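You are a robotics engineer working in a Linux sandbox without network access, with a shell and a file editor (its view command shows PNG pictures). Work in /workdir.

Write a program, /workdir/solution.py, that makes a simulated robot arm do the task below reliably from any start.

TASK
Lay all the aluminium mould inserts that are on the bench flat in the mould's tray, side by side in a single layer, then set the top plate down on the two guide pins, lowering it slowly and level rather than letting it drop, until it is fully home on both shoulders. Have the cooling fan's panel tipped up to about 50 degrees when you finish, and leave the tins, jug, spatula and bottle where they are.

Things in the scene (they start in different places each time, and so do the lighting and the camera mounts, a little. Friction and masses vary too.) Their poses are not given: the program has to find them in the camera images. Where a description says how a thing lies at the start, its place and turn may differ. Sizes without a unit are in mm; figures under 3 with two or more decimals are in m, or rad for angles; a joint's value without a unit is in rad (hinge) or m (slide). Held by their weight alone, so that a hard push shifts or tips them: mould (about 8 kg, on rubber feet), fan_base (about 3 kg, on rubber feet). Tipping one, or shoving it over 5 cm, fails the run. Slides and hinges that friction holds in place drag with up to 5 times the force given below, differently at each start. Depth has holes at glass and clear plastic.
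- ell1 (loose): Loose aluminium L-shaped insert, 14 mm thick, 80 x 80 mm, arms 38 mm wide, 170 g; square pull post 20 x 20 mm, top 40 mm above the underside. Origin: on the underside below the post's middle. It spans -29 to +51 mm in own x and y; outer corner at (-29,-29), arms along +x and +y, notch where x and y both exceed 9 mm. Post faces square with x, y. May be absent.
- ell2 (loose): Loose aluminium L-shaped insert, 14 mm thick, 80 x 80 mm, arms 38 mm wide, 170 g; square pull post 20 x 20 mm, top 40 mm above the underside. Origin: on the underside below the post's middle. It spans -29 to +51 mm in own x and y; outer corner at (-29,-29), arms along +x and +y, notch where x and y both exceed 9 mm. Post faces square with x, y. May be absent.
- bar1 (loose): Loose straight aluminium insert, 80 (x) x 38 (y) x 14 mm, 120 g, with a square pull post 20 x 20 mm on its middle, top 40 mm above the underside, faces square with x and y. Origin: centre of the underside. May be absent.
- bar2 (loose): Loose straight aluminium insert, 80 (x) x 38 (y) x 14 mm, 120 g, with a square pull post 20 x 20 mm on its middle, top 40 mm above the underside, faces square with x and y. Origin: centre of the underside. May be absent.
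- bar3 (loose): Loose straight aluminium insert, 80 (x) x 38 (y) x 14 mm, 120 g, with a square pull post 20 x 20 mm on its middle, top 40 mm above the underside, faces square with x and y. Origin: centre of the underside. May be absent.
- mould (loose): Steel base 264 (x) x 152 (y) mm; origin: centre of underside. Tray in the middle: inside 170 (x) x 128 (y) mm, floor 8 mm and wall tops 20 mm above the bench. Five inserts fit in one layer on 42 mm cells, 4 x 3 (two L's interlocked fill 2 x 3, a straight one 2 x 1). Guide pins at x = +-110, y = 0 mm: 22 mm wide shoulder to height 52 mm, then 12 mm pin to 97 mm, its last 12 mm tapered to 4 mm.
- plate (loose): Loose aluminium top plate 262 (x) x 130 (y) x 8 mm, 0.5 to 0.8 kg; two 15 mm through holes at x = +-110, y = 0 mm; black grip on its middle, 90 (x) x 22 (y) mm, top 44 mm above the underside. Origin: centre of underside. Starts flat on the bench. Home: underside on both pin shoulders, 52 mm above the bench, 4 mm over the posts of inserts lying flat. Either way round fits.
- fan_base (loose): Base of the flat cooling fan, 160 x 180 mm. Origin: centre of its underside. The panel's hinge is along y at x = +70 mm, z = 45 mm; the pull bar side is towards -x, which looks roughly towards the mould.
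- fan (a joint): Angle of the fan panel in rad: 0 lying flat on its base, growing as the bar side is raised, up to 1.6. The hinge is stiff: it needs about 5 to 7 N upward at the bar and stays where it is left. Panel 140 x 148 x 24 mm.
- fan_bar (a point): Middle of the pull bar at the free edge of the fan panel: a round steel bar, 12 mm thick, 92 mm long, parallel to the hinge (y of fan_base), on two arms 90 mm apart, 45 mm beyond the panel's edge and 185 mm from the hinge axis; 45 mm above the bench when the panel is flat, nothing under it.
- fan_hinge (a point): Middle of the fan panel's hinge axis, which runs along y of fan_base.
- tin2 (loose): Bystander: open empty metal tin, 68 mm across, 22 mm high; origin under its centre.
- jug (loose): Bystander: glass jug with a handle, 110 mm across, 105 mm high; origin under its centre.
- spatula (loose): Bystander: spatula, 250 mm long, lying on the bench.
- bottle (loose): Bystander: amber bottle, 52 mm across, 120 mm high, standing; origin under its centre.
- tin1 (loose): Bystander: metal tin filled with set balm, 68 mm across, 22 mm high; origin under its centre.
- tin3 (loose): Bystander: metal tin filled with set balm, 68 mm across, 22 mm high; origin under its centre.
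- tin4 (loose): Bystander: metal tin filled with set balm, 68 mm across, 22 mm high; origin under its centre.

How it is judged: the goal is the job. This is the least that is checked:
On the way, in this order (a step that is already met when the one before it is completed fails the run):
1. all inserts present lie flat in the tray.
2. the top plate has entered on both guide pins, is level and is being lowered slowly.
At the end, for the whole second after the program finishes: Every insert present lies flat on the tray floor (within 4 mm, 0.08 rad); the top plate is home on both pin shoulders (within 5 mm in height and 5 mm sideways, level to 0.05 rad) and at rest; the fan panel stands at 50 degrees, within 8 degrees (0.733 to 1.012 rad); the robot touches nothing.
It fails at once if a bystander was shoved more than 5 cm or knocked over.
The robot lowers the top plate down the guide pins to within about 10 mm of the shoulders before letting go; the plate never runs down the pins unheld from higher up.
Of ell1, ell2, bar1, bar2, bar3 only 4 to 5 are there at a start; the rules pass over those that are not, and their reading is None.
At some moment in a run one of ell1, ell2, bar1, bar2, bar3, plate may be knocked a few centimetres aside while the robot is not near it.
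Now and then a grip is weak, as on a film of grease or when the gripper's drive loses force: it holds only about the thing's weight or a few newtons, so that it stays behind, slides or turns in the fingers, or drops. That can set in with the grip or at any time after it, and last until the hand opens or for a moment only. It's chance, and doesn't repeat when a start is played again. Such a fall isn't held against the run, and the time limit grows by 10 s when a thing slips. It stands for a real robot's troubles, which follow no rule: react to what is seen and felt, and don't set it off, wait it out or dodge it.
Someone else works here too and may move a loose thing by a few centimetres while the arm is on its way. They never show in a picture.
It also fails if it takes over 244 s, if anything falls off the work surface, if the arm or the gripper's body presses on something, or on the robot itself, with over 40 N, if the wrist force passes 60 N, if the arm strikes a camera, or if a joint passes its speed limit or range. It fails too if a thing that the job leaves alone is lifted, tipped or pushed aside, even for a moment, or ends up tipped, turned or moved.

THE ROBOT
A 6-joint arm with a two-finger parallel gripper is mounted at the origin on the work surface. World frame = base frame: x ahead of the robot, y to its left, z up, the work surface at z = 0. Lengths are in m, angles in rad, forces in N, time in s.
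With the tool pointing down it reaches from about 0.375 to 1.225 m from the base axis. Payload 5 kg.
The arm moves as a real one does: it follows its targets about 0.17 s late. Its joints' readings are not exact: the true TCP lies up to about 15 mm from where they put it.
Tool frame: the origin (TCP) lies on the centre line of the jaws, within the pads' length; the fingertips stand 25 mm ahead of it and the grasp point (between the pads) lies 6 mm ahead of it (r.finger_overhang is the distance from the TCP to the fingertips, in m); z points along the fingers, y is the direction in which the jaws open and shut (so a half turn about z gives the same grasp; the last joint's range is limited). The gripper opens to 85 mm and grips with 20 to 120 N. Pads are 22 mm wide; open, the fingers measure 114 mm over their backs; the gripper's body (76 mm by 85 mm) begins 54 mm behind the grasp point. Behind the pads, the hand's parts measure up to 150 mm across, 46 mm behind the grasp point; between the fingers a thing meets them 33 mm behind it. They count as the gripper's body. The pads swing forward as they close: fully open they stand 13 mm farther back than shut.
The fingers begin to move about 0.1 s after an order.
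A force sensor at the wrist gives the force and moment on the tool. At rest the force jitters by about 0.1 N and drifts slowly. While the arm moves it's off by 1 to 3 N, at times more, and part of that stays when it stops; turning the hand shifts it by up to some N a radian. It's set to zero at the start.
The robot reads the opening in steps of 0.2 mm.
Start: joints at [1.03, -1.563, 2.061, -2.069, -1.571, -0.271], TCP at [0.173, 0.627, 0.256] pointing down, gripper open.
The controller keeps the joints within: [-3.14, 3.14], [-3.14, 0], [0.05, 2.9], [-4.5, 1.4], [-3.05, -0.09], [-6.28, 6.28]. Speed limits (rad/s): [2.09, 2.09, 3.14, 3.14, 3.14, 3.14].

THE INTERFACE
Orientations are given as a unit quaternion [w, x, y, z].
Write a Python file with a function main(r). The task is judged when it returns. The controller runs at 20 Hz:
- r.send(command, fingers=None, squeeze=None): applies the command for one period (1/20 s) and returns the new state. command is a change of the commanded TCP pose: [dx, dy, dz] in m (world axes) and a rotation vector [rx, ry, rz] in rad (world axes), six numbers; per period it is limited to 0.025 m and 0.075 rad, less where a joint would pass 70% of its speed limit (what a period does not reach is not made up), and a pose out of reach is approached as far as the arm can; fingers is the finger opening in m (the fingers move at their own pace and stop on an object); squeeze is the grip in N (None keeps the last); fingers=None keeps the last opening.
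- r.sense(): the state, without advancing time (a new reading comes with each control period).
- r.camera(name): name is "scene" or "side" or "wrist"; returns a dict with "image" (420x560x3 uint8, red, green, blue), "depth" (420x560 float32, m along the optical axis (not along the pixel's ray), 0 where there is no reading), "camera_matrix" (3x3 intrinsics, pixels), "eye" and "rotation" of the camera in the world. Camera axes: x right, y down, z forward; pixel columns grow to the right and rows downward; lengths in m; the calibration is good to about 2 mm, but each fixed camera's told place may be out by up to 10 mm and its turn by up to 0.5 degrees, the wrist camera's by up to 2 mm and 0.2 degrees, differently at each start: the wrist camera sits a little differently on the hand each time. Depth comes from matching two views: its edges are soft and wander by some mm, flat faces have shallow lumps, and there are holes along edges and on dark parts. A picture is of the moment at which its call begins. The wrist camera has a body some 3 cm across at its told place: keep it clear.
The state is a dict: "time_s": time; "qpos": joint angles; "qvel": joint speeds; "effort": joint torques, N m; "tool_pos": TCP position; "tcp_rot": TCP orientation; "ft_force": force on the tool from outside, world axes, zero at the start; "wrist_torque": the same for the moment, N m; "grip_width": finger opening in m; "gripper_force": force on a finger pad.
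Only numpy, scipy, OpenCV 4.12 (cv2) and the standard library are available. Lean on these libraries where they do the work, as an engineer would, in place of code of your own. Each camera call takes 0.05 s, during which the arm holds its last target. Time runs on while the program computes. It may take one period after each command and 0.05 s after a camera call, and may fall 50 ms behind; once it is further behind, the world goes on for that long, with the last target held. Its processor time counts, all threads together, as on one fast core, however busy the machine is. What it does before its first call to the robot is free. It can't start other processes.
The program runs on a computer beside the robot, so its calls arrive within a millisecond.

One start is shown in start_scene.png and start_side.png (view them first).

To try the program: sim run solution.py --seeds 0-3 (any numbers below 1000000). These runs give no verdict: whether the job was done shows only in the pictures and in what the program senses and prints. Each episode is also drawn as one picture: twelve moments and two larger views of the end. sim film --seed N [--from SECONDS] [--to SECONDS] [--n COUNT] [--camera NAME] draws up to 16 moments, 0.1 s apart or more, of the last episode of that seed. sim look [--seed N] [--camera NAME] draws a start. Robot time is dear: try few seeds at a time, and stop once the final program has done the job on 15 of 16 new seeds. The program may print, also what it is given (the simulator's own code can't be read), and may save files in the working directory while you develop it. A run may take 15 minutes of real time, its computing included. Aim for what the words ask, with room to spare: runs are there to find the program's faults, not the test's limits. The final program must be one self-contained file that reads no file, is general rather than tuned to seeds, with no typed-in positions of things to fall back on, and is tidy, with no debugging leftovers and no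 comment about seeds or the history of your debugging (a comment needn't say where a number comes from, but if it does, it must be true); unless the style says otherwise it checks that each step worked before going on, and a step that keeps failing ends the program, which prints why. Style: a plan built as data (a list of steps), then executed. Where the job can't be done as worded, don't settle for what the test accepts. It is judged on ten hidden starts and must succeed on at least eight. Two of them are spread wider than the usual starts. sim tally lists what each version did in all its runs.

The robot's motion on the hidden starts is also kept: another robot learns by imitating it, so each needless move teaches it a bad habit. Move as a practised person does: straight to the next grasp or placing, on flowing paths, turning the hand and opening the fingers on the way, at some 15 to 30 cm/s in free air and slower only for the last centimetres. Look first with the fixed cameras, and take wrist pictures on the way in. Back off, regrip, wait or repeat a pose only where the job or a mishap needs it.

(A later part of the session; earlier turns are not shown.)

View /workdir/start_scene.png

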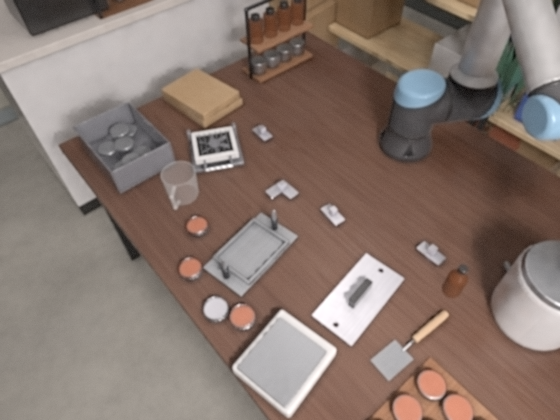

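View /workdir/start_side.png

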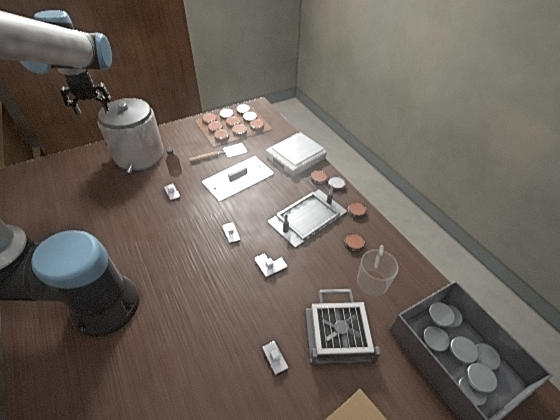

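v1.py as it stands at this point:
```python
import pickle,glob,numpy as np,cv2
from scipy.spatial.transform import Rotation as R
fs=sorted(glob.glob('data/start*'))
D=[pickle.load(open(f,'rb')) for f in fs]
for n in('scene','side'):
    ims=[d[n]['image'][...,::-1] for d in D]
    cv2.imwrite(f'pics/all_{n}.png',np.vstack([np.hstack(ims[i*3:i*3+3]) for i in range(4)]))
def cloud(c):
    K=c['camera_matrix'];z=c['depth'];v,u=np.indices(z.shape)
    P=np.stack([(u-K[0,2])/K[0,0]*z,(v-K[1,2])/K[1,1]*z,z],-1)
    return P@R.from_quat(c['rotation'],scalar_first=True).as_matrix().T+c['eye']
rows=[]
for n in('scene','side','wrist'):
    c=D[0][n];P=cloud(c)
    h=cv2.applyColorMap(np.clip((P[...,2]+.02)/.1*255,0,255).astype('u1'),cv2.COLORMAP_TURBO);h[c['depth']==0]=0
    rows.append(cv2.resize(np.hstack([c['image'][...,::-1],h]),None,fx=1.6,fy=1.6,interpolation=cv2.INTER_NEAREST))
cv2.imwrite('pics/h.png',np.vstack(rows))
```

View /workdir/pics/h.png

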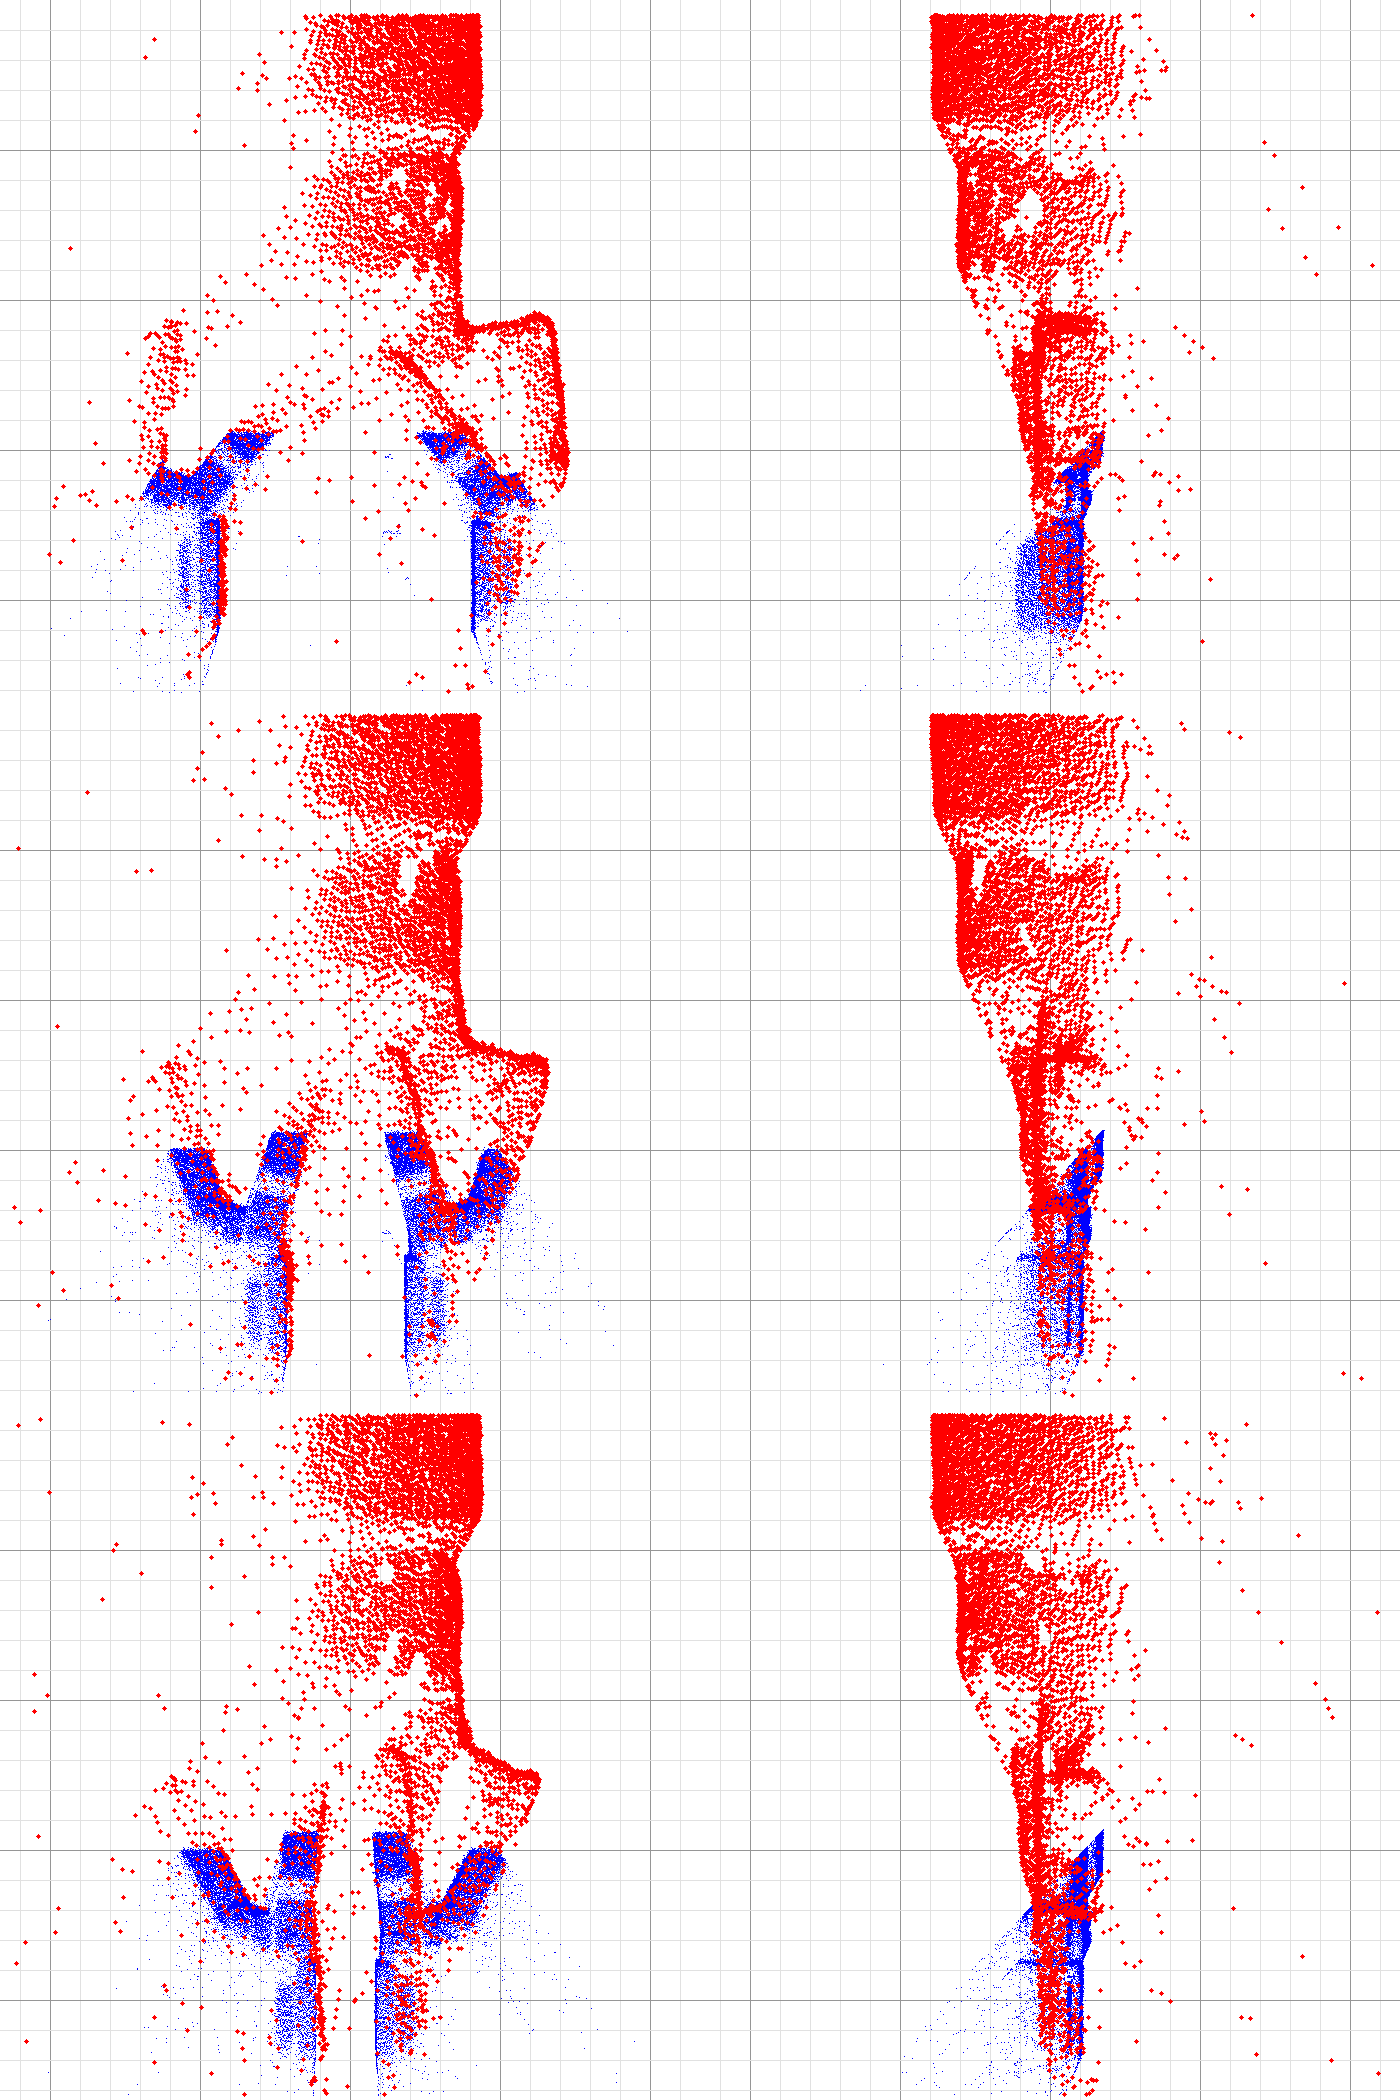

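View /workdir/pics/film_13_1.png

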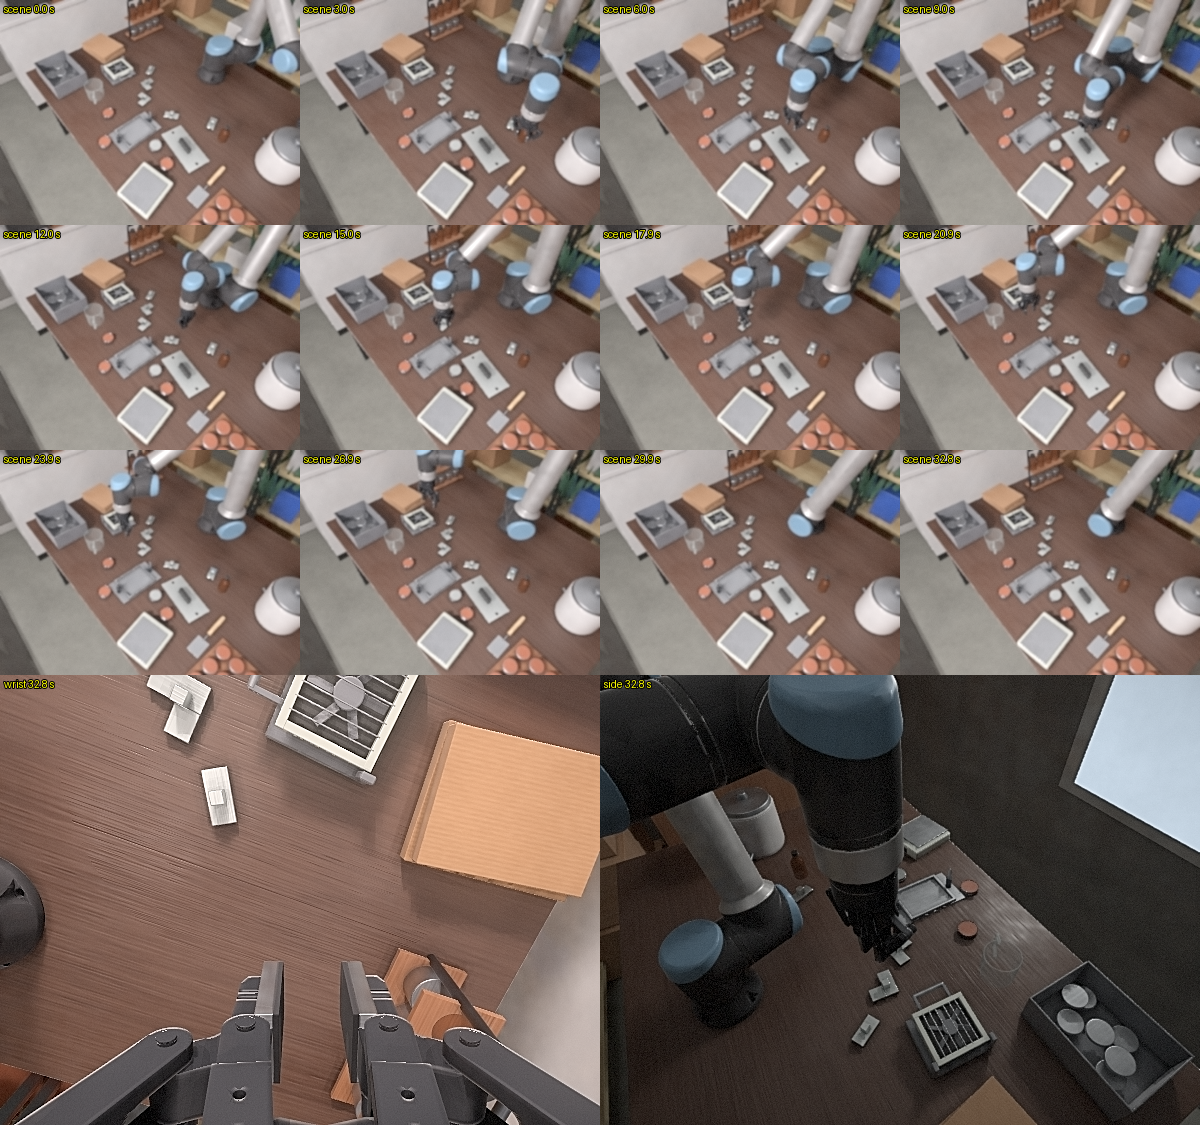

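```bash
cd /workdir; cat > probe3.py <<'E'
import numpy as np, pickle
from scipy.spatial.transform import Rotation as R
def main(r):
    s=r.sense(); pics=[]
    cur=np.r_[s['tool_pos'],1.301]
    def go(p,f=None):
        nonlocal cur
        p=np.array(p,float);d=p-cur;N=int(max(np.linalg.norm(d[:3])/.25,abs(d[3])/.8,.6)*20)
        u=np.linspace(0,1,N+1);u=np.diff(u*u*(3-2*u))
        for k in u:r.send([*(d[:3]*k),0,0,d[3]*k],f)
        for i in range(6):r.send(np.zeros(6))
        cur=p;pics.append(('fan','wrist',r.sense(),r.camera('wrist')))
    go([.5,.1,.33,0],.04)
    go([.55,-.42,.2,-1.3]);go([.53,-.36,.14,-1.3])
    pickle.dump(pics,open('data/p3.pkl','wb'))
E
sim run probe3.py --seeds 1; cat > v5.py <<'E'
import pickle,numpy as np,cv2
exec(open('v3.py').read().split('T=[]')[0])
p3=pickle.load(open('data/p3.pkl','rb'))
rows=[]
for tag,n,s,c in (p3[1],p3[2],pics[17]):
    P=cloud(c);co,sd=plane(P,c['depth']>0);h=P[...,2]-P[...,:2]@co[:2]-co[2]
    hc=cv2.applyColorMap(np.clip(h/.1*255,0,255).astype('u1'),cv2.COLORMAP_TURBO);hc[c['depth']==0]=0
    rows.append(cv2.resize(np.hstack([c['image'][...,::-1],hc]),None,fx=1.5,fy=1.5))
    hh,e=np.histogram(h[(h>.003)&(h<.11)&(c['depth']>0)],np.arange(.0025,.11,.001));print([(int(round(a*1e3+.5)),int(b)) for a,b in zip(e,hh) if b>300])
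cv2.imwrite('pics/h.png',np.vstack(rows))
E
python3 v5.py
```

View /workdir/pics/h.png

```text
seed 1: ran (7.55 s)
  peaks (forces smoothed over 0.04 s; joint_speed as a share of its limit): {'wrist_N': 1.18, 'joint_speed': 0.39}
seed 1 drawn, picture: /workdir/pics/film_14_1.png
1 run
[(4, 703), (5, 1088), (6, 728), (7, 371), (9, 359), (10, 327), (11, 321), (12, 355), (13, 396), (14, 552), (15, 909), (16, 1944), (17, 1506), (18, 743), (19, 596), (20, 310), (30, 379), (47, 458), (48, 1743), (49, 3197), (50, 3074), (51, 2815), (52, 2703), (53, 2996), (54, 3255), (55, 2550), (56, 2199), (57, 3258), (58, 4060), (59, 3100), (60, 3132), (61, 2871), (62, 2222), (63, 1354), (64, 1210), (65, 1389), (66, 872), (67, 311), (99, 305), (100, 376)]
[(14, 374), (15, 907), (16, 2670), (17, 1849), (18, 369), (47, 561), (48, 2898), (49, 5486), (50, 5262), (51, 4630), (52, 4762), (53, 5506), (54, 6314), (55, 4690), (56, 3196), (57, 3664), (58, 4635), (59, 4513), (60, 5317), (61, 4966), (62, 3903), (63, 2760), (64, 2805), (65, 3769), (66, 1996)]
[(4, 428), (5, 448), (6, 889), (7, 7556), (8, 21185), (9, 13440), (10, 2444), (11, 717), (12, 872), (13, 2096), (14, 3777), (15, 1999), (16, 627), (17, 779), (18, 2186), (19, 3237), (20, 3134), (21, 1800), (22, 310), (40, 449)]
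```

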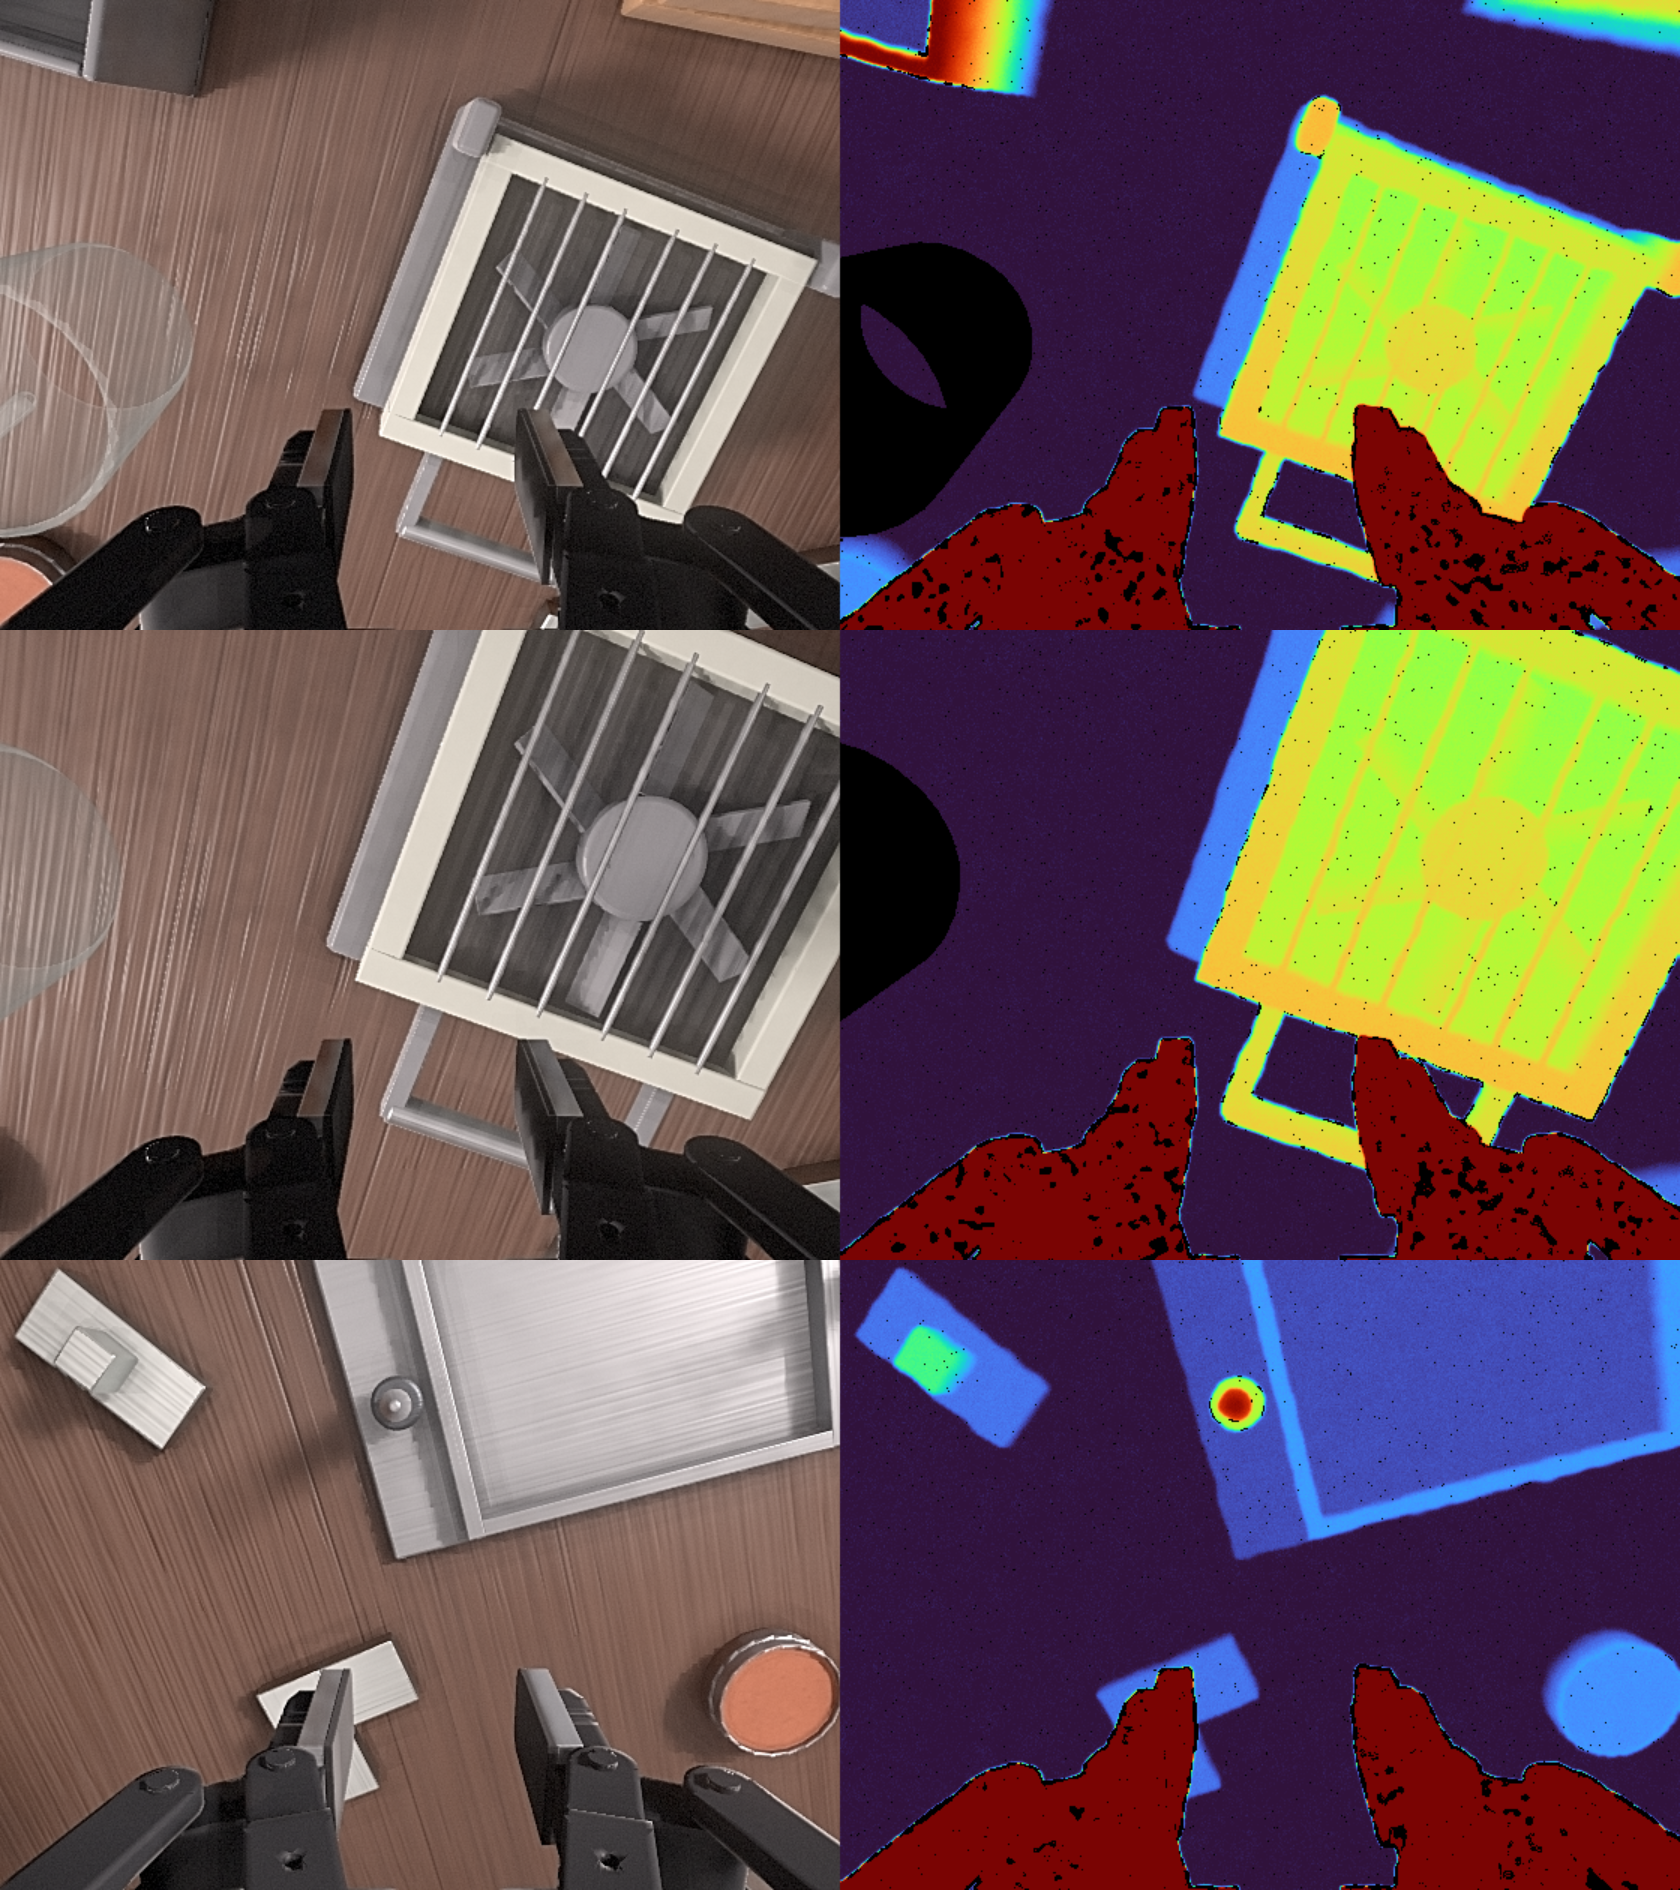

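```bash
mkdir -p /workdir/src; cd /workdir; cat > src/a_perception.py <<'E'
"""Fill the mould's tray with the inserts, set the top plate on its pins and tip the fan up.

The fixed cameras give a rough map, from which a list of steps is planned. Each step is then
steered by fitting the parts' known shapes to wrist depth pictures taken on the way in.

Poses are 4x4 matrices in a frame whose plane z = 0 is the bench as the cameras see it.
A hand pose is also written as a vector [x, y, z, lean about x, lean about y, yaw].
"""
from collections import deque, namedtuple
from dataclasses import dataclass
from itertools import combinations, product

import cv2
import numpy as np
from scipy.spatial import cKDTree
from scipy.spatial.transform import Rotation

cv2.setNumThreads(1)

MM = 1e-3
PERIOD = 0.05
UP = np.array([0.0, 0.0, 1.0])


class Mishap(Exception):
    """A step did not work; the plan is made afresh from what is then seen."""


# ---------------------------------------------------------------- geometry

def pose(xyz=(0, 0, 0), rotvec=(0, 0, 0)):
    matrix = np.eye(4)
    matrix[:3, :3] = cv2.Rodrigues(np.array(rotvec, float))[0]
    matrix[:3, 3] = xyz
    return matrix


def flat_pose(x, y, yaw, z=0.0):
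    return pose((x, y, z), (0, 0, yaw))


def quat_pose(xyz, quat):
    return pose(xyz, Rotation.from_quat(quat, scalar_first=True).as_rotvec())


def inverse(matrix):
    return np.linalg.inv(matrix)


def moved(matrix, points):
    return points @ matrix[:3, :3].T + matrix[:3, 3]


def wrap(angle):
    return (angle + np.pi) % (2 * np.pi) - np.pi


def yaw_of(matrix):
    return np.arctan2(matrix[1, 0], matrix[0, 0])


def tilt_of(matrix):
    return np.arccos(np.clip(matrix[2, 2], -1, 1))


def lean_to(normal):
    """Rotation vector that takes the vertical to the unit vector `normal`."""
    axis = np.array([-normal[1], normal[0], 0.0])
    sine = np.linalg.norm(axis)
    return axis * np.arctan2(sine, normal[2]) / max(sine, 1e-9)


def apart(a, b):
    """Horizontal distance between two poses."""
    return np.linalg.norm(a[:2, 3] - b[:2, 3])


POINT_DOWN = np.diag([1.0, -1.0, -1.0, 1.0])


def hand_pose(vector):
    return pose(vector[:3], (*vector[3:5], 0)) @ flat_pose(0, 0, vector[5]) @ POINT_DOWN


def hand_vector(matrix, near_yaw):
    lean = lean_to(-matrix[:3, 2])
    yaw = yaw_of(pose(rotvec=-lean) @ matrix)
    return np.r_[matrix[:3, 3], lean[:2], near_yaw + wrap(yaw - near_yaw)]


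def thinned(points, cell):
    """Indices of one point for each occupied cube of side `cell`."""
    keys = np.floor(points / cell).astype(np.int64) @ [1 << 40, 1 << 20, 1]
    return np.unique(keys, return_index=True)[1]


# ---------------------------------------------------------------- shapes of the parts

# A raised outline in mm, counter-clockwise, with the heights of its top and of the level it
# stands on. If `rim` is given, only a border of that width is at the top's height.
Slab = namedtuple("Slab", "outline top foot rim", defaults=[None])


def rectangle(length, width, x=0.0, y=0.0):
    return np.array([(-1, -1), (1, -1), (1, 1), (-1, 1)]) * (length / 2, width / 2) + (x, y)


def disc(diameter, x=0.0):
    angles = np.linspace(0, 2 * np.pi, 12, endpoint=False)
    return np.c_[np.cos(angles), np.sin(angles)] * diameter / 2 + (x, 0)


def inside(outline, points):
    """Signed distance of points from an outline, positive within it."""
    contour = np.float32(outline)
    return np.array([cv2.pointPolygonTest(contour, (float(x), float(y)), True)
                     for x, y in points[:, :2]])


def along(outline, spacing):
    """Points on an outline and its outward normals there."""
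    points, normals = [], []
    for a, b in zip(outline, np.roll(outline, -1, axis=0)):
        length = np.linalg.norm(b - a)
        count = max(1, round(length / spacing))
        points += [a + (b - a) * (i + 0.5) / count for i in range(count)]
        normals += [np.array([b[1] - a[1], a[0] - b[0]]) / length] * count
    return np.array(points), np.array(normals)


class Shape:
    """A part as stacked slabs, sampled for matching with depth pictures.

    `anchor` is a point of its top that stands out, `turns` its rotational symmetry about z,
    and `extra` are slabs too thin to match, which count only as obstacles.
    """

    def __init__(self, name, slabs, anchor, turns, spacing, extra=()):
        self.name, self.turns = name, turns
        self.anchor = np.array(anchor) * MM
        faces, edges, free, solid = [], [], [], []
        for slab in slabs:
            others = [s for s in slabs if s is not slab and s.top > slab.foot]
            size = np.ptp(slab.outline, axis=0)
            step = min(spacing, size.min() / 4)
            points, normals = along(slab.outline, min(spacing, size.max() / 5))
            exposed = np.all([inside(s.outline, points + 3 * normals) < -1 for s in others]
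                             or [np.ones(len(points), bool)], axis=0)
            edges += [(*p, slab.top, *n, slab.foot) for p, n in zip(points[exposed], normals[exposed])]
            free += [(*p, slab.foot) for p in (points + 7 * normals)[exposed]]
            solid += [(*p, slab.top) for p in np.r_[points, slab.outline]]
            if slab.rim:
                top = points - normals * slab.rim / 2
            else:
                axes = [np.arange(lo + step / 2, hi, step)
                        for lo, hi in zip(slab.outline.min(0), slab.outline.max(0))]
                top = np.array(list(product(*axes)))
                top = top[inside(slab.outline, top) >= 2.5]
            for other in others:
                if other.top > slab.top:
                    top = top[inside(other.outline, top) < -4]
            faces += [(*p, slab.top) for p in top]
        for slab in extra:
            solid += [(*p, slab.top) for p in along(slab.outline, spacing)[0]]
        edges = np.array(edges)
        self.faces = np.array(faces) * MM
        self.edges, self.feet = edges[:, :3] * MM, edges[:, 5] * MM
        self.normals = np.c_[edges[:, 3:5], np.zeros(len(edges))]
        self.solid = np.array(solid + faces) * MM
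        self.bounds = np.array([self.solid.min(0), self.solid.max(0)])
        pick = np.random.default_rng(0).permutation
        self.probes = np.r_[pick(self.faces)[:PROBES], pick(np.array(free) * MM)[:PROBES]]


PROBES = 40                 # points on a part's top, and as many round it, that score a pose
POST = Slab(rectangle(20, 20), 40, 14)
ELL_OUTLINE = np.array([(-29, -29), (51, -29), (51, 9), (9, 9), (9, 51), (-29, 51)], float)
BAR = Shape("straight insert", [Slab(rectangle(80, 38), 14, 0), POST], (0, 0, 40), 2, 6)
ELL = Shape("L insert", [Slab(ELL_OUTLINE, 14, 0), POST], (0, 0, 40), 1, 6)
PLATE = Shape("plate", [Slab(rectangle(262, 130), 8, 0), Slab(rectangle(90, 22), 44, 8)],
              (0, 0, 44), 2, 12)
MOULD = Shape("mould", [Slab(rectangle(264, 152), 8, 0), Slab(rectangle(186, 144), 20, 8, rim=8)],
              (110, 0, 80), 2, 10,
              extra=[Slab(disc(d, x), top, 8) for x in (-110, 110) for d, top in ((22, 52), (12, 97))])
# The fan's panel with its pull bar; the origin is the middle of the hinge axis.
FAN = Shape("fan", [Slab(rectangle(140, 148, -70), 12, -12, rim=12), Slab(rectangle(10, 92, -185), 5, -6)],
            (-70, 0, 10), 1, 9,
            extra=[Slab(rectangle(45, 92, -162), 6, -6), Slab(rectangle(24, 180), 20, -45),
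                   Slab(rectangle(90, 90, -70), 12, -12), Slab(rectangle(30, 30, -70), 12, -12)])
INSERTS = (BAR, ELL)
HINGE_HEIGHT = 45 * MM
FAN_REACH = 185 * MM


def fan_pose(x, y, yaw, angle):
    return flat_pose(x, y, yaw, HINGE_HEIGHT) @ pose(rotvec=(0, angle, 0))


def fan_angle(panel):
    return np.arctan2(-panel[2, 0], panel[2, 2])


# ---------------------------------------------------------------- depth pictures

# `support` is the share of the visible outline that matched, `seen` the share of the outline
# that was visible, `loose` how weakly the matches pin the pose down (m, for 1 mm of noise).
Fit = namedtuple("Fit", "shape pose support seen loose")


class View:
    """One depth picture, with the camera's pose; `grain` is the size of its errors."""

    def __init__(self, picture, camera, grain):
        self.camera, self.grain = camera, grain
        self.intrinsics = np.array(picture["camera_matrix"])
        depth = picture["depth"]
        self.holes = depth <= 0
        share = cv2.blur(np.float32(~self.holes), (3, 3))
        smooth = cv2.blur(depth, (3, 3)) / np.maximum(share, 0.01)
        self.depth = np.where(share > 0.2, smooth, np.float32(np.nan))

    def cloud(self, stride):
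        """The picture's points as an image; NaN where there is no reading."""
        depth = self.depth[::stride, ::stride]
        rows, columns = np.indices(depth.shape, np.float32) * stride
        (fx, _, cx), (_, fy, cy) = np.float32(self.intrinsics[:2])
        local = np.dstack([(columns - cx) / fx * depth, (rows - cy) / fy * depth, depth])
        return cv2.transform(local, self.camera[:3])

    def level(self):
        """Turn and lift the camera's pose so that the bench is z = 0; return that correction."""
        points = self.cloud(8).reshape(-1, 3).astype(float)
        points = points[np.abs(points[:, 2]) < 0.04]
        if len(points) < 300:
            return np.eye(4)
        centre = points.mean(0) * (1, 1, 0)
        terms = np.c_[points[:, :2] - centre[:2], np.ones(len(points))]
        plane = np.array([0, 0, np.percentile(points[:, 2], 12)])
        for band in (4, 3, 3, 2, 2, 2):
            near = np.abs(terms @ plane - points[:, 2]) < band * self.grain
            a = terms[near]
            plane = np.linalg.solve(a.T @ a + np.diag([0.01, 0.01, 1e-6]), a.T @ points[near, 2])
        if near.sum() < 300:
            return np.eye(4)
        correction = pose(centre, (-plane[1], plane[0], 0)) @ pose(-centre - plane[2] * UP)
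        self.camera = correction @ self.camera
        return correction

    def project(self, poses, points):
        """Columns, rows and depths of `points` for each of `poses`."""
        matrices = np.float32(self.intrinsics @ inverse(self.camera)[:3] @ poses)
        homogeneous = np.float32(np.c_[points, np.ones(len(points))].T)
        u, v, depth = np.moveaxis(matrices @ homogeneous, -2, 0)
        return u / depth, v / depth, depth

    def read(self, image, u, v):
        """An image's values at the nearest pixels; its border stands for all that is outside."""
        rows, columns = image.shape
        return image[np.clip(v + 0.5, 0, rows - 1).astype(np.int32),
                     np.clip(u + 0.5, 0, columns - 1).astype(np.int32)]

    def heights(self, frame, points):
        """Heights, in `frame`, of the surface that is seen in the direction of its `points`."""
        u, v, depth = (a.reshape(len(points), -1) for a in self.project(frame, points.reshape(-1, 3)))
        found = cv2.remap(self.depth, u, v, cv2.INTER_LINEAR, borderValue=np.nan)
        eye = (inverse(frame) @ self.camera)[2, 3]
        return eye + (points[..., 2] - eye) * (found / depth).reshape(points.shape[:-1])

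    def shows(self, shape, at):
        """Share of a part that would be in the picture."""
        u, v, _ = self.project(at, shape.edges)
        return np.mean((u > 0) & (u < self.depth.shape[1]) & (v > 0) & (v < self.depth.shape[0]))

    def score(self, shape, poses):
        """How well each pose explains the depth: 1 at best, and 0 where the part is hidden."""
        padded = np.pad(self.depth[1:-1, 1:-1], 1, constant_values=np.nan)
        scores = []
        for chunk in np.array_split(poses, len(poses) // 1000 + 1):
            u, v, depth = self.project(chunk, shape.probes)
            beyond = self.read(padded, u, v) - depth
            top, around = beyond[:, :PROBES], beyond[:, PROBES:]
            slack = 3 * MM + self.grain
            scores.append((np.abs(top) < slack).sum(1) - (top > slack).sum(1)
                          + (around > -slack).sum(1) - ((around < -slack) & (around > -0.025)).sum(1))
        return np.concatenate(scores) / (2 * PROBES)

    def edge_offsets(self, shape, at, span):
        """How far outside the model's outline the depth steps lie (NaN if there is none)."""
        eye = (inverse(at) @ self.camera)[:3, 3]
        top = shape.edges[:, 2]
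        facing = np.sum((eye - shape.edges) * shape.normals, axis=1) > 0
        marks = np.c_[shape.edges[:, :2], np.where(facing, (top + shape.feet) / 2, top)]
        steps = np.linspace(-span, span, 21)
        height = self.heights(at, marks[:, None] + steps[:, None] * shape.normals[:, None])
        level = (top + np.where(facing, shape.feet, np.fmin(shape.feet, height[:, -1]))) / 2
        over = height - level[:, None]
        falls = (over[:, :-1] >= 0) & (over[:, 1:] < 0)
        rows = np.arange(len(marks))
        index = np.argmin(np.where(falls, np.abs(steps[:-1] + span / 20), np.inf), axis=1)
        a, b = over[rows, index], over[rows, index + 1]
        offsets = steps[index] + span / 10 * a / np.where(falls[rows, index], a - b, np.nan)
        covered = ~(height < top[:, None] + 5 * MM + self.grain)
        offsets[covered[rows, np.maximum(index - 3, 0)]] = np.nan
        return marks, offsets, ~covered[:, 5:16].any(1)

    def refine(self, shape, at, free=False):
        """Fit a part's outline and top faces, starting from `at`; unless `free` it stays level."""
        axes = np.arange(6) if free else np.array([0, 1, 5])
        face_terms = np.c_[np.tile(UP, (len(shape.faces), 1)), np.cross(shape.faces, UP)]
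        damping = np.diag(np.array([1, 1, 1, 0.03, 0.03, 0.03])[axes] ** 2 * 0.2)
        for span in np.array([11, 8, 5, 3, 3]) * MM + 2 * self.grain:
            marks, offsets, visible = self.edge_offsets(shape, at, span)
            terms, errors = np.c_[shape.normals, np.cross(marks, shape.normals)], offsets
            if free:
                terms = np.r_[terms, face_terms]
                errors = np.r_[offsets, self.heights(at, shape.faces) - shape.faces[:, 2]]
            weights = np.nan_to_num(np.clip(1 - (errors / (span * 0.6)) ** 2, 0, 1) ** 2)
            terms = terms[:, axes]
            information = terms.T * weights @ terms + damping
            twist = np.zeros(6)
            twist[axes] = np.linalg.solve(information, terms.T * weights @ np.nan_to_num(errors))
            at = at @ pose(twist[:3], twist[3:])
        matched = visible & (np.abs(offsets) < 1.5 * self.grain)
        lever = np.array([1, 1, 1, 0.04, 0.04, 0.04])[axes]
        loose = MM * np.max(np.sqrt(np.diag(inverse(information))) * lever)
        return Fit(shape, at, matched.sum() / max(visible.sum(), 1), visible.mean(), loose)


def spun(bases, yaws, anchor):
    """Poses that put a part's `anchor` at the origin of each base, in each of the yaws."""
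    turns = np.array([flat_pose(0, 0, yaw) @ pose(-anchor) for yaw in yaws])
    return (bases[:, None] @ turns).reshape(-1, 4, 4)


def shifts(points):
    poses = np.tile(np.eye(4), (len(points), 1, 1))
    poses[:, :3, 3] = points
    return poses


def all_yaws(shape, step=0.2):
    return np.arange(0, 2 * np.pi / shape.turns, step)


def best_poses(view, shape, poses, count, least):
    """Up to `count` well scoring poses, at distinct places."""
    found = []
    if len(poses):
        scores = view.score(shape, poses)
        while len(found) < count and scores.max() > least:
            found.append(poses[scores.argmax()])
            scores[np.linalg.norm(poses[:, :2, 3] - found[-1][:2, 3], axis=1) < 0.03] = -1
    return found


# ---------------------------------------------------------------- survey with the fixed cameras

def fixed_view(r, name):
    picture = r.camera(name)
    view = View(picture, quat_pose(picture["eye"], picture["rotation"]), 2.5 * MM)
    view.level()
    view.level()
    return view


def survey_view(view):
    """The parts that one fixed camera shows, as (score, shape, pose), best first."""
    cloud = view.cloud(1)
    height = np.nan_to_num(cloud[..., 2])
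    radius = np.hypot(cloud[..., 0], cloud[..., 1])
    in_reach = (radius > 0.25) & (radius < 1.2) & (cloud[..., 0] > 0)
    peaks = (in_reach & (height > cv2.dilate(height, np.ones((5, 5))) - 2 * MM)
             & (cv2.morphologyEx(height, cv2.MORPH_TOPHAT, np.ones((17, 17))) > 12 * MM))
    plateau = in_reach & (cv2.erode(height, np.ones((15, 15))) > 35 * MM)

    def anchors(mask, low, high, cell, z):
        points = cloud[mask & (height > low * MM) & (height < high * MM)] * (1, 1, 0)
        return points[thinned(points, cell * MM)] + z * UP

    def detect(shape, poses, count):
        fits = [view.refine(shape, at, free=shape is FAN)
                for at in best_poses(view, shape, poses, count, 0.3)]
        return [(view.score(shape, fit.pose[None])[0] + fit.support, shape, fit.pose) for fit in fits]

    found = []
    for shape, low, high, count in ((MOULD, 55, 110, 2), (PLATE, 32, 52, 2), (BAR, 26, 56, 8), (ELL, 26, 56, 8)):
        bases = shifts(anchors(peaks, low, high, 5, shape.anchor[2]))
        yaws = np.arange(0, 2 * np.pi, 0.08) if shape is MOULD else all_yaws(shape)
        found += detect(shape, spun(bases, yaws, shape.anchor), count)
    hubs = shifts(anchors(plateau, 45, 100, 14, 0))
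    panels = []
    for yaw, angle in product(all_yaws(FAN, 0.25), (0.04, 0.13, 0.22, 0.31)):
        panel = fan_pose(0, 0, yaw, angle)
        panels.append(pose(-moved(panel, FAN.anchor) * (1, 1, 0)) @ panel)
    found += detect(FAN, (hubs[:, None] @ np.array(panels)).reshape(-1, 4, 4), 3)
    return sorted(found, key=lambda item: -item[0])
E
cat > t1.py <<'E'
import pickle,glob,time,sys
exec(open('src/a_perception.py').read())
np.set_printoptions(precision=4,suppress=True,linewidth=200)
for s in (BAR,ELL,PLATE,MOULD,FAN):print(s.name,len(s.faces),len(s.edges),len(s.solid),len(s.probes))
class Rr:
    def __init__(s,d):s.d=d
    def camera(s,n):return s.d[n]
for i,f in enumerate(sorted(glob.glob('data/start*'))):
    d=pickle.load(open(f,'rb'))
    for n in('scene','side'):
        t=time.process_time();v=fixed_view(Rr(d),n);o=survey_view(v)
        print(i,n,round(time.process_time()-t,2),' '.join('%s:%.2f(%d,%d,%d)'%(s.name[0],sc,p[0,3]*1e3,p[1,3]*1e3,np.degrees(yaw_of(p))) for sc,s,p in o if sc>.7))
E
OMP_NUM_THREADS=1 python3 t1.py
```

```text
straight insert 71 58 137 80
L insert 113 72 195 80
plate 282 86 376 80
mould 156 148 360 80
fan 134 86 356 80
0 scene 0.18 p:1.69(556,287,79) s:1.57(321,279,22) s:1.34(304,-294,28) s:1.31(461,88,124) m:1.26(696,37,-179) L:1.22(503,-113,-84) L:1.22(407,-210,78) p:1.11(561,312,79) f:0.86(323,-661,-172) s:0.72(502,-116,77)
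0 side 0.18 s:1.71(298,-299,28) f:1.63(476,-488,-95) L:1.61(406,-213,83) L:1.49(501,-120,-81) s:1.23(325,274,15) p:1.12(551,262,80) p:1.04(560,310,80) s:1.04(461,83,127) m:1.03(694,29,179) s:0.80(500,-120,82) s:0.78(406,-222,-6) L:0.75(294,-303,-77)
1 scene 0.15 p:1.80(536,409,0) s:1.39(388,106,176) s:1.33(298,363,65) L:1.29(494,242,-118) p:1.05(491,410,0) s:0.96(492,240,44) L:0.75(445,-195,82) L:0.75(301,364,101) L:0.72(387,106,22)
1 side 0.16 L:1.51(451,-195,83) s:1.44(355,-289,129) p:1.34(540,413,0) s:1.30(394,108,178) L:1.23(501,244,-118) p:0.92(507,413,179) m:0.92(761,-585,90) s:0.88(452,-198,6) L:0.77(357,-291,-3) s:0.74(502,243,173)
2 scene 0.15 p:1.71(483,276,0) L:1.48(408,121,117) L:1.44(392,17,-159) s:1.25(457,-198,94) p:1.25(512,276,-179) s:1.18(278,321,-13) s:0.89(392,18,-3) s:0.83(408,122,48) L:0.78(279,323,0)
2 side 0.17 p:1.57(498,272,2) s:1.56(402,-327,107) s:1.46(472,-198,93) L:1.36(408,17,-161) s:1.32(292,319,155) m:1.28(626,-34,-171) L:1.20(425,119,115) L:0.85(403,-326,-47) f:0.80(655,-456,-24) L:0.79(280,315,-116) p:0.78(459,271,1) s:0.76(410,17,120) s:0.71(429,112,28)
3 scene 0.17 p:1.86(622,285,89) L:1.61(424,261,10) s:1.32(393,-123,-11) s:1.31(425,119,152) p:1.28(621,257,89) m:1.27(720,13,5) s:1.27(346,-316,-6) L:1.23(500,-27,-94) f:0.91(512,-641,8) s:0.88(425,260,174) s:0.81(502,-16,174)
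3 side 0.16 s:1.66(341,-303,170) f:1.57(561,-433,-75) s:1.50(389,-113,-11) L:1.38(422,269,9) L:1.33(497,-19,-90) s:1.24(424,127,155) p:1.07(619,282,89) s:0.97(495,-26,74) p:0.93(620,320,88) s:0.82(421,272,165) L:0.79(340,-303,13)
4 scene 0.15 p:1.76(403,343,49) L:1.56(483,518,158) s:1.37(406,-221,62) s:1.34(427,54,37) s:1.32(527,52,96) m:1.24(618,-88,2) p:1.09(428,372,49) f:0.93(327,-666,-171) s:0.86(491,514,72) L:0.72(528,52,123)
4 side 0.17 s:1.55(409,-221,65) p:1.36(405,345,49) m:1.27(621,-87,2) s:1.19(430,55,41) s:1.17(528,56,94) p:0.96(424,367,49) m:0.95(768,-579,89) L:0.72(408,-220,-47)
5 scene 0.17 p:1.79(530,399,163) L:1.34(436,110,13) s:1.27(438,260,3) s:1.24(389,-189,129) p:1.17(503,406,164) L:1.17(424,-88,40) m:1.07(627,-63,172) f:0.89(318,-670,-170) f:0.77(420,-577,101) s:0.73(436,108,-178)
5 side 0.17 s:1.70(304,-351,34) f:1.48(482,-431,-85) L:1.43(423,-87,41) s:1.34(440,262,4) s:1.30(388,-187,125) L:1.30(438,109,20) p:1.03(531,400,-11) s:0.79(423,-88,174) s:0.78(439,109,158) p:0.76(751,-574,89) L:0.76(305,-350,57)
6 scene 0.17 p:1.71(598,338,61) s:1.41(370,221,13) L:1.26(424,142,61) p:1.26(582,311,61) s:1.24(478,-63,1) m:1.20(685,-72,4) s:1.16(525,59,17) L:1.10(399,-216,173) f:0.89(333,-666,-169) f:0.82(520,-635,7) L:0.79(533,71,106) s:0.78(421,143,-8) s:0.72(403,-214,94)
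6 side 0.15 L:1.54(394,-210,177) f:1.43(533,-478,-122) L:1.36(424,149,61) s:1.27(473,-57,171) s:1.14(520,65,18) s:1.14(370,230,-171) s:0.90(592,-507,-27) s:0.88(396,-211,102) s:0.86(422,148,-5) p:0.81(579,314,59)
7 scene 0.15 p:1.77(581,329,85) p:1.25(579,302,86) L:1.22(393,269,-92) m:1.22(597,0,-9) s:1.15(454,165,127) L:1.10(404,-119,-32) s:1.10(314,-265,58) s:1.02(475,-222,133) s:0.86(395,278,-179) f:0.85(415,-567,96) L:0.77(456,164,10) f:0.77(497,-632,6) s:0.71(404,-121,132)
7 side 0.15 L:1.61(409,-120,-36) s:1.52(324,-267,53) L:1.34(396,268,-92) s:1.26(486,-223,135) p:1.16(581,327,86) s:1.11(457,162,131) s:0.93(387,259,90) m:0.87(760,-566,90) f:0.84(576,-381,0) L:0.80(486,-222,-16) s:0.79(403,-127,142)
8 scene 0.15 p:1.65(530,227,163) s:1.31(283,334,164) m:1.30(666,-29,8) s:1.23(450,-88,-2) p:1.21(555,219,163) s:1.07(426,96,129) f:0.97(326,-668,-169) f:0.77(462,-761,-79)
8 side 0.15 L:1.59(401,-219,-14) p:1.25(519,218,162) s:1.24(442,-96,-178) s:1.21(416,90,132) s:0.91(399,-220,149) L:0.78(442,-97,-154) s:0.73(274,326,165)
9 scene 0.16 p:1.70(497,386,124) s:1.49(317,331,82) s:1.42(470,66,156) m:1.26(654,57,5) L:1.19(304,-338,12) s:1.07(407,207,160) L:1.07(479,-69,-127) p:1.04(479,411,124) L:0.72(317,332,-56)
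9 side 0.16 L:1.82(304,-336,12) L:1.60(480,-65,-124) f:1.44(512,-405,-90) s:1.41(313,338,79) s:1.32(466,71,157) s:1.32(407,212,163) s:0.91(304,-335,155) s:0.86(480,-64,160) p:0.72(472,418,125)
10 scene 0.16 p:1.59(586,213,173) L:1.51(332,369,174) s:1.26(489,74,-4) s:1.15(315,-304,91) p:1.01(612,210,173) s:0.90(341,368,85) f:0.90(318,-657,-170) f:0.74(453,-752,-81)
10 side 0.18 s:1.61(315,-300,93) s:1.39(418,-30,164) p:1.27(583,218,174) L:1.24(327,371,176) s:1.23(486,78,174) m:1.22(611,-89,169) m:0.96(760,-572,90) p:0.93(547,221,-4) f:0.90(477,-457,-78) f:0.89(449,-462,-80) s:0.74(329,367,103)
11 scene 0.16 p:1.71(595,277,123) s:1.32(262,324,1) L:1.31(470,123,117) s:1.27(405,-12,8) m:1.20(620,-29,-8) s:1.16(320,-313,69) L:1.12(455,-147,24) p:1.06(582,296,123) f:0.76(507,-642,7)
11 side 0.18 s:1.72(330,-305,69) f:1.69(479,-479,-126) L:1.52(463,-137,22) s:1.48(417,-4,10) L:1.25(475,133,115) m:1.16(629,-19,170) s:1.15(271,335,179) p:1.07(601,283,125) s:0.93(463,-137,175) s:0.82(479,125,27) s:0.72(951,282,13) p:0.71(619,258,122)
```

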